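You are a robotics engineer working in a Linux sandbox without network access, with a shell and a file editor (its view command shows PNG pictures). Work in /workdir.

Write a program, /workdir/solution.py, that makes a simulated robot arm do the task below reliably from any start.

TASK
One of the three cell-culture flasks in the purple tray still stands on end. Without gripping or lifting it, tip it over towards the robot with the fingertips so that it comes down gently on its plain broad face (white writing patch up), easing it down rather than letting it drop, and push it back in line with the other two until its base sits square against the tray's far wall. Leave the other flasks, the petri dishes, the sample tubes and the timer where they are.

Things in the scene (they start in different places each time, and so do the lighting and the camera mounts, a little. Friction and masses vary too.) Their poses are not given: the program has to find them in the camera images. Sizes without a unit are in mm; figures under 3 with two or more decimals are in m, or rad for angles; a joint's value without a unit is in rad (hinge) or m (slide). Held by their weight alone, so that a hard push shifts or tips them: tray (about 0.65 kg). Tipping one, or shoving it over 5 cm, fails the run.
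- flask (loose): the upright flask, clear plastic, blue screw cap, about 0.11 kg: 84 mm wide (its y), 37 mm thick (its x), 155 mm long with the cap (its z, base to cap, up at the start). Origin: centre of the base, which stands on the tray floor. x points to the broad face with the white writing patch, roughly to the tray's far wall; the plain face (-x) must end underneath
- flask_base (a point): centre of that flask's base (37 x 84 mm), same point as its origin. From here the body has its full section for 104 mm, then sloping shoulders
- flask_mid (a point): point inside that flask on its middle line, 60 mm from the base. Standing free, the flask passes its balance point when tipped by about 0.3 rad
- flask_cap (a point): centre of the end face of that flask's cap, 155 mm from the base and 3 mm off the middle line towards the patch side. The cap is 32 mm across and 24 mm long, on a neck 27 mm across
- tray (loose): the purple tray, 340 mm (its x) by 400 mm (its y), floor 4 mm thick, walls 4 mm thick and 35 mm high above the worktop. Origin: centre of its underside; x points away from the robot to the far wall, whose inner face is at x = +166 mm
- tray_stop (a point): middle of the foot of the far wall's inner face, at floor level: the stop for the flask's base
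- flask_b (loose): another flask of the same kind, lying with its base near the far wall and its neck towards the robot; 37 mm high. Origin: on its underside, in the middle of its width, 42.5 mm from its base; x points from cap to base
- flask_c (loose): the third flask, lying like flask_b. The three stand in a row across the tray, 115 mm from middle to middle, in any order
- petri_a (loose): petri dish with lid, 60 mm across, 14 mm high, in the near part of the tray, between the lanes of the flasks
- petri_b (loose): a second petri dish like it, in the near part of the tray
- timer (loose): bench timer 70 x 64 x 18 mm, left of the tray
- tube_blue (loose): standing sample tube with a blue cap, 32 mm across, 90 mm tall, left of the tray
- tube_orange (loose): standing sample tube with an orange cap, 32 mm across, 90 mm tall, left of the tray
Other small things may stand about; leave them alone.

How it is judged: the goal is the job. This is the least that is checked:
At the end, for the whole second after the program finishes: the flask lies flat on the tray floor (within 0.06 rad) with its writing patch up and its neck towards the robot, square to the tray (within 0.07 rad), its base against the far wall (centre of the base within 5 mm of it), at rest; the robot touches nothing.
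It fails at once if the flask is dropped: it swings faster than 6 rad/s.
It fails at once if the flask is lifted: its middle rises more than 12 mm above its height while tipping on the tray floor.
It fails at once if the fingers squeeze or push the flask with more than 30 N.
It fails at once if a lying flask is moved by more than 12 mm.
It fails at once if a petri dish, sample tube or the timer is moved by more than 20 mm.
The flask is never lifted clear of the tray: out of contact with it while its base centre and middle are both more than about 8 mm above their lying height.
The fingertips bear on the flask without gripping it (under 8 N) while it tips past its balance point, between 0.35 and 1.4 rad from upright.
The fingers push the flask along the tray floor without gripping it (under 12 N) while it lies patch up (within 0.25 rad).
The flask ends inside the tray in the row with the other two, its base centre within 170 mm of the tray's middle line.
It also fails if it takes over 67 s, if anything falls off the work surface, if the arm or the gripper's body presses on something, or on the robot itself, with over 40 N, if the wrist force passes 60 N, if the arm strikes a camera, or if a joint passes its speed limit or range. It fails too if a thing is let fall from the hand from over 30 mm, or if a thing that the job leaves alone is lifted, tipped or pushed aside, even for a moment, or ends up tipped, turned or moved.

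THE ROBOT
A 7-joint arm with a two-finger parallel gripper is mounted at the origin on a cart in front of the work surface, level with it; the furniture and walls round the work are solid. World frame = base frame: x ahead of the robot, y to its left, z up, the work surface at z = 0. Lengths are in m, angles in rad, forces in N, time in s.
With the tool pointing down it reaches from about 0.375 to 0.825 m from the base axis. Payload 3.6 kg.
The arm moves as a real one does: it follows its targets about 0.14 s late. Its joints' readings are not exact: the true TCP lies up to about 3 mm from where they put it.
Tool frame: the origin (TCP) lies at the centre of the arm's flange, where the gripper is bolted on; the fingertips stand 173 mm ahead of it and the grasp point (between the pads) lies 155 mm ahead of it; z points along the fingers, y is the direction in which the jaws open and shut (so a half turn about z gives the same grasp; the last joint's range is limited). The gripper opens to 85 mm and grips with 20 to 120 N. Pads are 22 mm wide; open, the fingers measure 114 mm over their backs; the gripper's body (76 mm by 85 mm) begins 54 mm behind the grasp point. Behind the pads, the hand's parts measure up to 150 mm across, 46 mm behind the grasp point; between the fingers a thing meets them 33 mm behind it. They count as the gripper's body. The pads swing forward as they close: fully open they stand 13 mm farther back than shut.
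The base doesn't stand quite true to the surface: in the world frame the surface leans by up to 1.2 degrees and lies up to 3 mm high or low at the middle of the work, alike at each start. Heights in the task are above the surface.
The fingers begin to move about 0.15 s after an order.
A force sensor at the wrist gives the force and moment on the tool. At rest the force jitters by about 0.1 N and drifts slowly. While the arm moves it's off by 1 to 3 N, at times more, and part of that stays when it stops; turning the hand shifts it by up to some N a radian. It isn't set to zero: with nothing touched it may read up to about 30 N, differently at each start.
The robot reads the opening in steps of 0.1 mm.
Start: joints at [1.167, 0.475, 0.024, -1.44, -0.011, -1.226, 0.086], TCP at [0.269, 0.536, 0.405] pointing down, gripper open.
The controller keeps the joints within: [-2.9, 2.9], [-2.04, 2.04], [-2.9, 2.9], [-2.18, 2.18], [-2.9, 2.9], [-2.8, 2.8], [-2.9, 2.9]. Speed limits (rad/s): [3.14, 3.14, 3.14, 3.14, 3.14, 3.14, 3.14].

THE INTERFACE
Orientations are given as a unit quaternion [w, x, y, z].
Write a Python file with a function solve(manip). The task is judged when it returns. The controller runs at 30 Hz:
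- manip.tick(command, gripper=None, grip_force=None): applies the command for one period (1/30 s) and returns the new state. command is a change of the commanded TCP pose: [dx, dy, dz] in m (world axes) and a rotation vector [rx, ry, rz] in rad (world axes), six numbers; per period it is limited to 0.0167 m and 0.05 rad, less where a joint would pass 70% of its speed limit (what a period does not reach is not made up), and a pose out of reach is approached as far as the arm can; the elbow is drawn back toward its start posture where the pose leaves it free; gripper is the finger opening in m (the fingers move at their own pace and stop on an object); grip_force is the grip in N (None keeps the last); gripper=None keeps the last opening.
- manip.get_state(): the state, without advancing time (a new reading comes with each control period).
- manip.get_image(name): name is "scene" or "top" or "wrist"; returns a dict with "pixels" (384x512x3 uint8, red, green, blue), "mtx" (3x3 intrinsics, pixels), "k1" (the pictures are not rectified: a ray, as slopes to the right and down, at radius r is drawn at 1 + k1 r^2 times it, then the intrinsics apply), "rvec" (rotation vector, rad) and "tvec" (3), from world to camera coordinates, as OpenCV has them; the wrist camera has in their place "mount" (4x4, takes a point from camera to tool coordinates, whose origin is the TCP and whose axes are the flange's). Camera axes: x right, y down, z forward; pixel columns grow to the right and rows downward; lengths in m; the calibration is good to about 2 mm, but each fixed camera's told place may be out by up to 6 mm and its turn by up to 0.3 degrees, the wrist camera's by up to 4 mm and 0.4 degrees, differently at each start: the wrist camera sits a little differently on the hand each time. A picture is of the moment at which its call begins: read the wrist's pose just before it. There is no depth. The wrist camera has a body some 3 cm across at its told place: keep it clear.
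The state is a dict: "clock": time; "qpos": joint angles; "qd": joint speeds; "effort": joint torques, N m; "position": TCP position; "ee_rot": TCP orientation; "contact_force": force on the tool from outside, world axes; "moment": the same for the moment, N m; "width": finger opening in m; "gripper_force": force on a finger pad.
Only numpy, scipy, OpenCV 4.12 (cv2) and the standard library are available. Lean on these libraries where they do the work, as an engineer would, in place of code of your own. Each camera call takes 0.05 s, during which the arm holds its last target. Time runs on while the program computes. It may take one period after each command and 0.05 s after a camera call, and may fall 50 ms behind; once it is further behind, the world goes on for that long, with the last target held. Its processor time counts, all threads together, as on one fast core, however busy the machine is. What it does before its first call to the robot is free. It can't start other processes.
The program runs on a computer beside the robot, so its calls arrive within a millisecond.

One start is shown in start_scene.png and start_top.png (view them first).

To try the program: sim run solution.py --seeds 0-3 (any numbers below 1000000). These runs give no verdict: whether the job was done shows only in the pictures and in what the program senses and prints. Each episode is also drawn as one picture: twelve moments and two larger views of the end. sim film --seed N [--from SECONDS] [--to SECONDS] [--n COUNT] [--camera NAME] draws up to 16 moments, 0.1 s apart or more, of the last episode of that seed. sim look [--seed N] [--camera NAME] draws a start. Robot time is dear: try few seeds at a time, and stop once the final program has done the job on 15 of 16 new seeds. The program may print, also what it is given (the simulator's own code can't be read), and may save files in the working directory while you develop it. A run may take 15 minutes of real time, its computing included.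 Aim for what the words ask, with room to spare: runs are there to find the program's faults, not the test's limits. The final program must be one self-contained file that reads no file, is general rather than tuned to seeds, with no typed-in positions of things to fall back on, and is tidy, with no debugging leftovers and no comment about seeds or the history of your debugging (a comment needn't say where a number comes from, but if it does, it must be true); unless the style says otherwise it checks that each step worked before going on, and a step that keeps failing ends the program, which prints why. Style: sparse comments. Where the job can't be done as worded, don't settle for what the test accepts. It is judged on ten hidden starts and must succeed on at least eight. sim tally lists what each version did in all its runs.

View /workdir/start_scene.png

View /workdir/start_top.png

```bash
cd /workdir; ls -la; sim --help; sim run --help; sim film --help; sim look --help; nproc; python3 -c "import cv2,scipy,numpy;print(cv2.__version__,scipy.__version__,numpy.__version__)"
```

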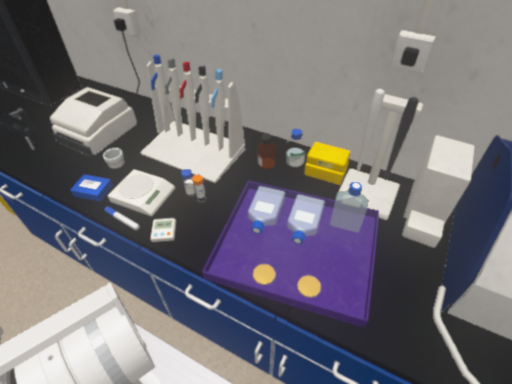

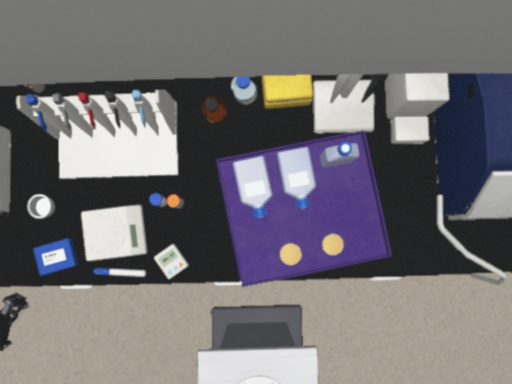

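```text
total 488
drwxr-xr-x  3 agent agent   4096 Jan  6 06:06 .
drwxr-xr-x 23 root  root    4096 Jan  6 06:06 ..
drwxr-xr-x  2 agent agent   4096 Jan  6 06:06 pics
-rw-r--r--  1 agent agent 239026 Jan  1  1970 start_scene.png
-rw-r--r--  1 agent agent 244032 Jan  1  1970 start_top.png
usage: sim [-h] {run,look,film,tally} ...

positional arguments:
  {run,look,film,tally}

options:
  -h, --help            show this help message and exit
usage: sim run [-h] [--seeds SEEDS] [--film] program

positional arguments:
  program

options:
  -h, --help     show this help message and exit
  --seeds SEEDS
  --film
usage: sim film [-h] [--seed SEED] [--from START] [--to STOP] [--n N]
                [--camera CAMERA]

options:
  -h, --help       show this help message and exit
  --seed SEED
  --from START
  --to STOP
  --n N
  --camera CAMERA
usage: sim look [-h] [--seed SEED] [--camera CAMERA]

options:
  -h, --help       show this help message and exit
  --seed SEED
  --camera CAMERA
4
4.12.0 1.16.1 2.3.5
```

```bash
cd /workdir; mkdir -p d; cat > grab.py <<'E'
import numpy as np, pickle, time, os
def solve(manip):
    s=manip.get_state()
    d={n:manip.get_image(n) for n in ('scene','top','wrist')}
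    d['s']=s
    np.set_printoptions(precision=4,suppress=True)
    print(s)
    for n in ('scene','top','wrist'):
        print(n,{k:v for k,v in d[n].items() if k!='pixels'})
    tag='%08x'%(int(abs(d['top']['tvec'][0])*1e9)%2**32)
    print(tag)
    pickle.dump(d,open('d/g_%s.pkl'%tag,'wb'))
E
sim run grab.py --seeds 0-5; ls d pics
```

```text
seed 0: ran (1.45 s)
  peaks (forces smoothed over 0.04 s; joint_speed as a share of its limit): {'wrist_N': 0.37, 'joint_speed': 0.0}
  printed:
    {'clock': 0.0, 'qpos': array([ 1.1704,  0.4755,  0.0264, -1.4404, -0.0082, -1.2266,  0.0865]), 'qd': array([-0.0008, -0.0006, -0.0008,  0.0004,  0.0004,  0.0013,  0.0006]), 'effort': array([ -0.6269, -47.8261,  -2.2783,  19.0589,  -1.209 ,   0.2057,
             0.0216]), 'position': array([0.2654, 0.5381, 0.4043]), 'ee_rot': array([-0.0015,  0.8498,  0.5272, -0.0016]), 'contact_force': array([  6.0871,  11.7998, -19.7712]), 'moment': array([ 0.2699, -0.3514, -0.1278]), 'gripper_force': 0.0, 'width': 0.085455}
    scene {'mtx': array([[331.274 ,   0.    , 258.0985],
           [  0.    , 331.274 , 190.4672],
           [  0.    ,   0.    ,   1.    ]]), 'k1': -0.03900435897887848, 'rvec': array([ 2.0754, -1.3322,  0.4846]), 'tvec': array([-0.2474,  0.4176,  0.6185])}
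    top {'mtx': array([[537.8402,   0.    , 260.9501],
           [  0.    , 537.8402, 201.4254],
           [  0.    ,   0.    ,   1.    ]]), 'k1': -0.11121816590786407, 'rvec': array([ 2.2084, -2.202 ,  0.0534]), 'tvec': array([-0.0038,  0.5507,  1.4071])}
    wrist {'mtx': array([[304.3592,   0.    , 257.2888],
           [  0.    , 304.3592, 193.2537],
           [  0.    ,   0.    ,   1.    ]]), 'k1': -0.07786907038874841, 'mount': array([[-0.0005, -0.952 , -0.3062,  0.0796],
           [ 1.    , -0.0005, -0.0003,  0.0044],
           [ 0.0001, -0.3062,  0.952 ,  0.0315],
           [ 0.    ,  0.    ,  0.    ,  1.    ]])}
    00397e1e
seed 1: ran (1.45 s)
  peaks (forces smoothed over 0.04 s; joint_speed as a share of its limit): {'wrist_N': 0.37, 'joint_speed': 0.0}
  printed:
    {'clock': 0.0, 'qpos': array([ 1.1704,  0.4755,  0.0264, -1.4404, -0.0082, -1.2266,  0.0865]), 'qd': array([-0.0006, -0.0002,  0.0013,  0.0014,  0.0005,  0.0004,  0.0009]), 'effort': array([ -0.6238, -47.8026,  -2.267 ,  19.0868,  -1.1882,   0.2147,
             0.0212]), 'position': array([0.2654, 0.5381, 0.4043]), 'ee_rot': array([-0.0015,  0.8497,  0.5272, -0.0016]), 'contact_force': array([  1.785 , -11.1775,  -5.0963]), 'moment': array([-0.1172,  0.0442, -0.148 ]), 'gripper_force': 0.0, 'width': 0.085455}
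    scene {'mtx': array([[331.274 ,   0.    , 258.0985],
           [  0.    , 331.274 , 190.4672],
           [  0.    ,   0.    ,   1.    ]]), 'k1': -0.03900435897887848, 'rvec': array([ 2.0837, -1.2985,  0.5066]), 'tvec': array([-0.2504,  0.4381,  0.598 ])}
    top {'mtx': array([[537.8402,   0.    , 260.9501],
           [  0.    , 537.8402, 201.4254],
           [  0.    ,   0.    ,   1.    ]]), 'k1': -0.11121816590786407, 'rvec': array([ 2.1989, -2.2412,  0.0322]), 'tvec': array([-0.0105,  0.5159,  1.4156])}
    wrist {'mtx': array([[304.3592,   0.    , 257.2888],
           [  0.    , 304.3592, 193.2537],
           [  0.    ,   0.    ,   1.    ]]), 'k1': -0.07786907038874841, 'mount': array([[-0.0005, -0.952 , -0.3062,  0.0796],
           [ 1.    , -0.0005, -0.0003,  0.0044],
           [ 0.0001, -0.3062,  0.952 ,  0.0315],
           [ 0.    ,  0.    ,  0.    ,  1.    ]])}
    009f89fe
seed 2: ran (1.45 s)
  peaks (forces smoothed over 0.04 s; joint_speed as a share of its limit): {'wrist_N': 0.37, 'joint_speed': 0.0}
  printed:
    {'clock': 0.0, 'qpos': array([ 1.1704,  0.4755,  0.0264, -1.4404, -0.0083, -1.2266,  0.0865]), 'qd': array([ 0.001 ,  0.0002,  0.0008, -0.0004,  0.0004, -0.0001,  0.0005]), 'effort': array([ -0.6273, -47.8241,  -2.302 ,  19.0586,  -1.2026,   0.2073,
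            -0.0037]), 'position': array([0.2654, 0.5381, 0.4043]), 'ee_rot': array([-0.0015,  0.8497,  0.5272, -0.0016]), 'contact_force': array([ -0.4542,  -4.3182, -16.948 ]), 'moment': array([ 0.1747,  0.2188, -0.0612]), 'gripper_force': 0.0, 'width': 0.085455}
    scene {'mtx': array([[331.274 ,   0.    , 258.0985],
           [  0.    , 331.274 , 190.4672],
           [  0.    ,   0.    ,   1.    ]]), 'k1': -0.03900435897887848, 'rvec': array([ 2.0974, -1.3057,  0.5039]), 'tvec': array([-0.2613,  0.4131,  0.626 ])}
    top {'mtx': array([[537.8402,   0.    , 260.9501],
           [  0.    , 537.8402, 201.4254],
           [  0.    ,   0.    ,   1.    ]]), 'k1': -0.11121816590786407, 'rvec': array([ 2.1714, -2.2361,  0.0456]), 'tvec': array([0.0014, 0.535 , 1.4335])}
    wrist {'mtx': array([[304.3592,   0.    , 257.2888],
           [  0.    , 304.3592, 193.2537],
           [  0.    ,   0.    ,   1.    ]]), 'k1': -0.07786907038874841, 'mount': array([[-0.0005, -0.952 , -0.3062,  0.0796],
           [ 1.    , -0.0005, -0.0003,  0.0044],
           [ 0.0001, -0.3062,  0.952 ,  0.0315],
           [ 0.    ,  0.    ,  0.    ,  1.    ]])}
    00154d55
seed 3: ran (1.45 s)
  peaks (forces smoothed over 0.04 s; joint_speed as a share of its limit): {'wrist_N': 0.37, 'joint_speed': 0.0}
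  printed:
    {'clock': 0.0, 'qpos': array([ 1.1704,  0.4755,  0.0264, -1.4404, -0.0082, -1.2266,  0.0865]), 'qd': array([ 0.0004,  0.0004, -0.0001, -0.0001, -0.0002, -0.0011,  0.0004]), 'effort': array([ -0.6035, -47.8141,  -2.2898,  19.0372,  -1.2032,   0.2209,
             0.0261]), 'position': array([0.2654, 0.5381, 0.4043]), 'ee_rot': array([-0.0015,  0.8498,  0.5272, -0.0016]), 'contact_force': array([ 5.5478, -0.0587,  0.4471]), 'moment': array([ 0.0007, -0.0752, -0.0391]), 'gripper_force': 0.0, 'width': 0.085455}
    scene {'mtx': array([[331.274 ,   0.    , 258.0985],
           [  0.    , 331.274 , 190.4672],
           [  0.    ,   0.    ,   1.    ]]), 'k1': -0.03900435897887848, 'rvec': array([ 2.1266, -1.2416,  0.5072]), 'tvec': array([-0.2634,  0.4186,  0.6214])}
    top {'mtx': array([[537.8402,   0.    , 260.9501],
           [  0.    , 537.8402, 201.4254],
           [  0.    ,   0.    ,   1.    ]]), 'k1': -0.11121816590786407, 'rvec': array([ 2.1979, -2.2255,  0.0307]), 'tvec': array([-0.0088,  0.5293,  1.4354])}
    wrist {'mtx': array([[304.3592,   0.    , 257.2888],
           [  0.    , 304.3592, 193.2537],
           [  0.    ,   0.    ,   1.    ]]), 'k1': -0.07786907038874841, 'mount': array([[-0.0005, -0.952 , -0.3062,  0.0796],
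           [ 1.    , -0.0005, -0.0003,  0.0044],
           [ 0.0001, -0.3062,  0.952 ,  0.0315],
           [ 0.    ,  0.    ,  0.    ,  1.    ]])}
    0085b1e0
seed 4: ran (1.45 s)
  peaks (forces smoothed over 0.04 s; joint_speed as a share of its limit): {'wrist_N': 0.37, 'joint_speed': 0.0}
  printed:
    {'clock': 0.0, 'qpos': array([ 1.1704,  0.4755,  0.0264, -1.4404, -0.0082, -1.2266,  0.0865]), 'qd': array([-0.    , -0.0007, -0.0004,  0.0007,  0.0003, -0.0006,  0.0004]), 'effort': array([ -0.6189, -47.8431,  -2.2984,  19.0629,  -1.2139,   0.2382,
            -0.0094]), 'position': array([0.2654, 0.5381, 0.4043]), 'ee_rot': array([-0.0015,  0.8497,  0.5272, -0.0016]), 'contact_force': array([-13.766 ,  -1.1183,  -4.183 ]), 'moment': array([ 0.0189,  0.4223, -0.152 ]), 'gripper_force': 0.0, 'width': 0.085455}
    scene {'mtx': array([[331.274 ,   0.    , 258.0985],
           [  0.    , 331.274 , 190.4672],
           [  0.    ,   0.    ,   1.    ]]), 'k1': -0.03900435897887848, 'rvec': array([ 2.1078, -1.3332,  0.5029]), 'tvec': array([-0.2517,  0.4303,  0.6269])}
    top {'mtx': array([[537.8402,   0.    , 260.9501],
           [  0.    , 537.8402, 201.4254],
           [  0.    ,   0.    ,   1.    ]]), 'k1': -0.11121816590786407, 'rvec': array([ 2.1703, -2.241 ,  0.0633]), 'tvec': array([-0.0044,  0.5571,  1.3971])}
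    wrist {'mtx': array([[304.3592,   0.    , 257.2888],
           [  0.    , 304.3592, 193.2537],
           [  0.    ,   0.    ,   1.    ]]), 'k1': -0.07786907038874841, 'mount': array([[-0.0005, -0.952 , -0.3062,  0.0796],
           [ 1.    , -0.0005, -0.0003,  0.0044],
           [ 0.0001, -0.3062,  0.952 ,  0.0315],
           [ 0.    ,  0.    ,  0.    ,  1.    ]])}
    0042ae43
seed 5: ran (1.45 s)
  peaks (forces smoothed over 0.04 s; joint_speed as a share of its limit): {'wrist_N': 0.37, 'joint_speed': 0.0}
  printed:
    {'clock': 0.0, 'qpos': array([ 1.1704,  0.4755,  0.0264, -1.4404, -0.0082, -1.2266,  0.0865]), 'qd': array([-0.0002, -0.0012,  0.0005,  0.0004,  0.0003, -0.0018, -0.0002]), 'effort': array([ -0.6092, -47.8488,  -2.2769,  19.0264,  -1.2181,   0.2015,
             0.0312]), 'position': array([0.2654, 0.5381, 0.4043]), 'ee_rot': array([-0.0015,  0.8497,  0.5272, -0.0016]), 'contact_force': array([  2.742 , -13.8942,  -2.7016]), 'moment': array([-0.836 , -0.2761,  0.5804]), 'gripper_force': 0.0, 'width': 0.085455}
    scene {'mtx': array([[331.274 ,   0.    , 258.0985],
           [  0.    , 331.274 , 190.4672],
           [  0.    ,   0.    ,   1.    ]]), 'k1': -0.03900435897887848, 'rvec': array([ 2.0483, -1.3156,  0.5258]), 'tvec': array([-0.2358,  0.4529,  0.588 ])}
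    top {'mtx': array([[537.8402,   0.    , 260.9501],
           [  0.    , 537.8402, 201.4254],
           [  0.    ,   0.    ,   1.    ]]), 'k1': -0.11121816590786407, 'rvec': array([ 2.1789, -2.2229,  0.0665]), 'tvec': array([-0.0069,  0.5414,  1.4265])}
    wrist {'mtx': array([[304.3592,   0.    , 257.2888],
           [  0.    , 304.3592, 193.2537],
           [  0.    ,   0.    ,   1.    ]]), 'k1': -0.07786907038874841, 'mount': array([[-0.0005, -0.952 , -0.3062,  0.0796],
           [ 1.    , -0.0005, -0.0003,  0.0044],
           [ 0.0001, -0.3062,  0.952 ,  0.0315],
           [ 0.    ,  0.    ,  0.    ,  1.    ]])}
    0069c749
6 run
d:
g_00154d55.pkl
g_00397e1e.pkl
g_0042ae43.pkl
g_0069c749.pkl
g_0085b1e0.pkl
g_009f89fe.pkl

pics:
```

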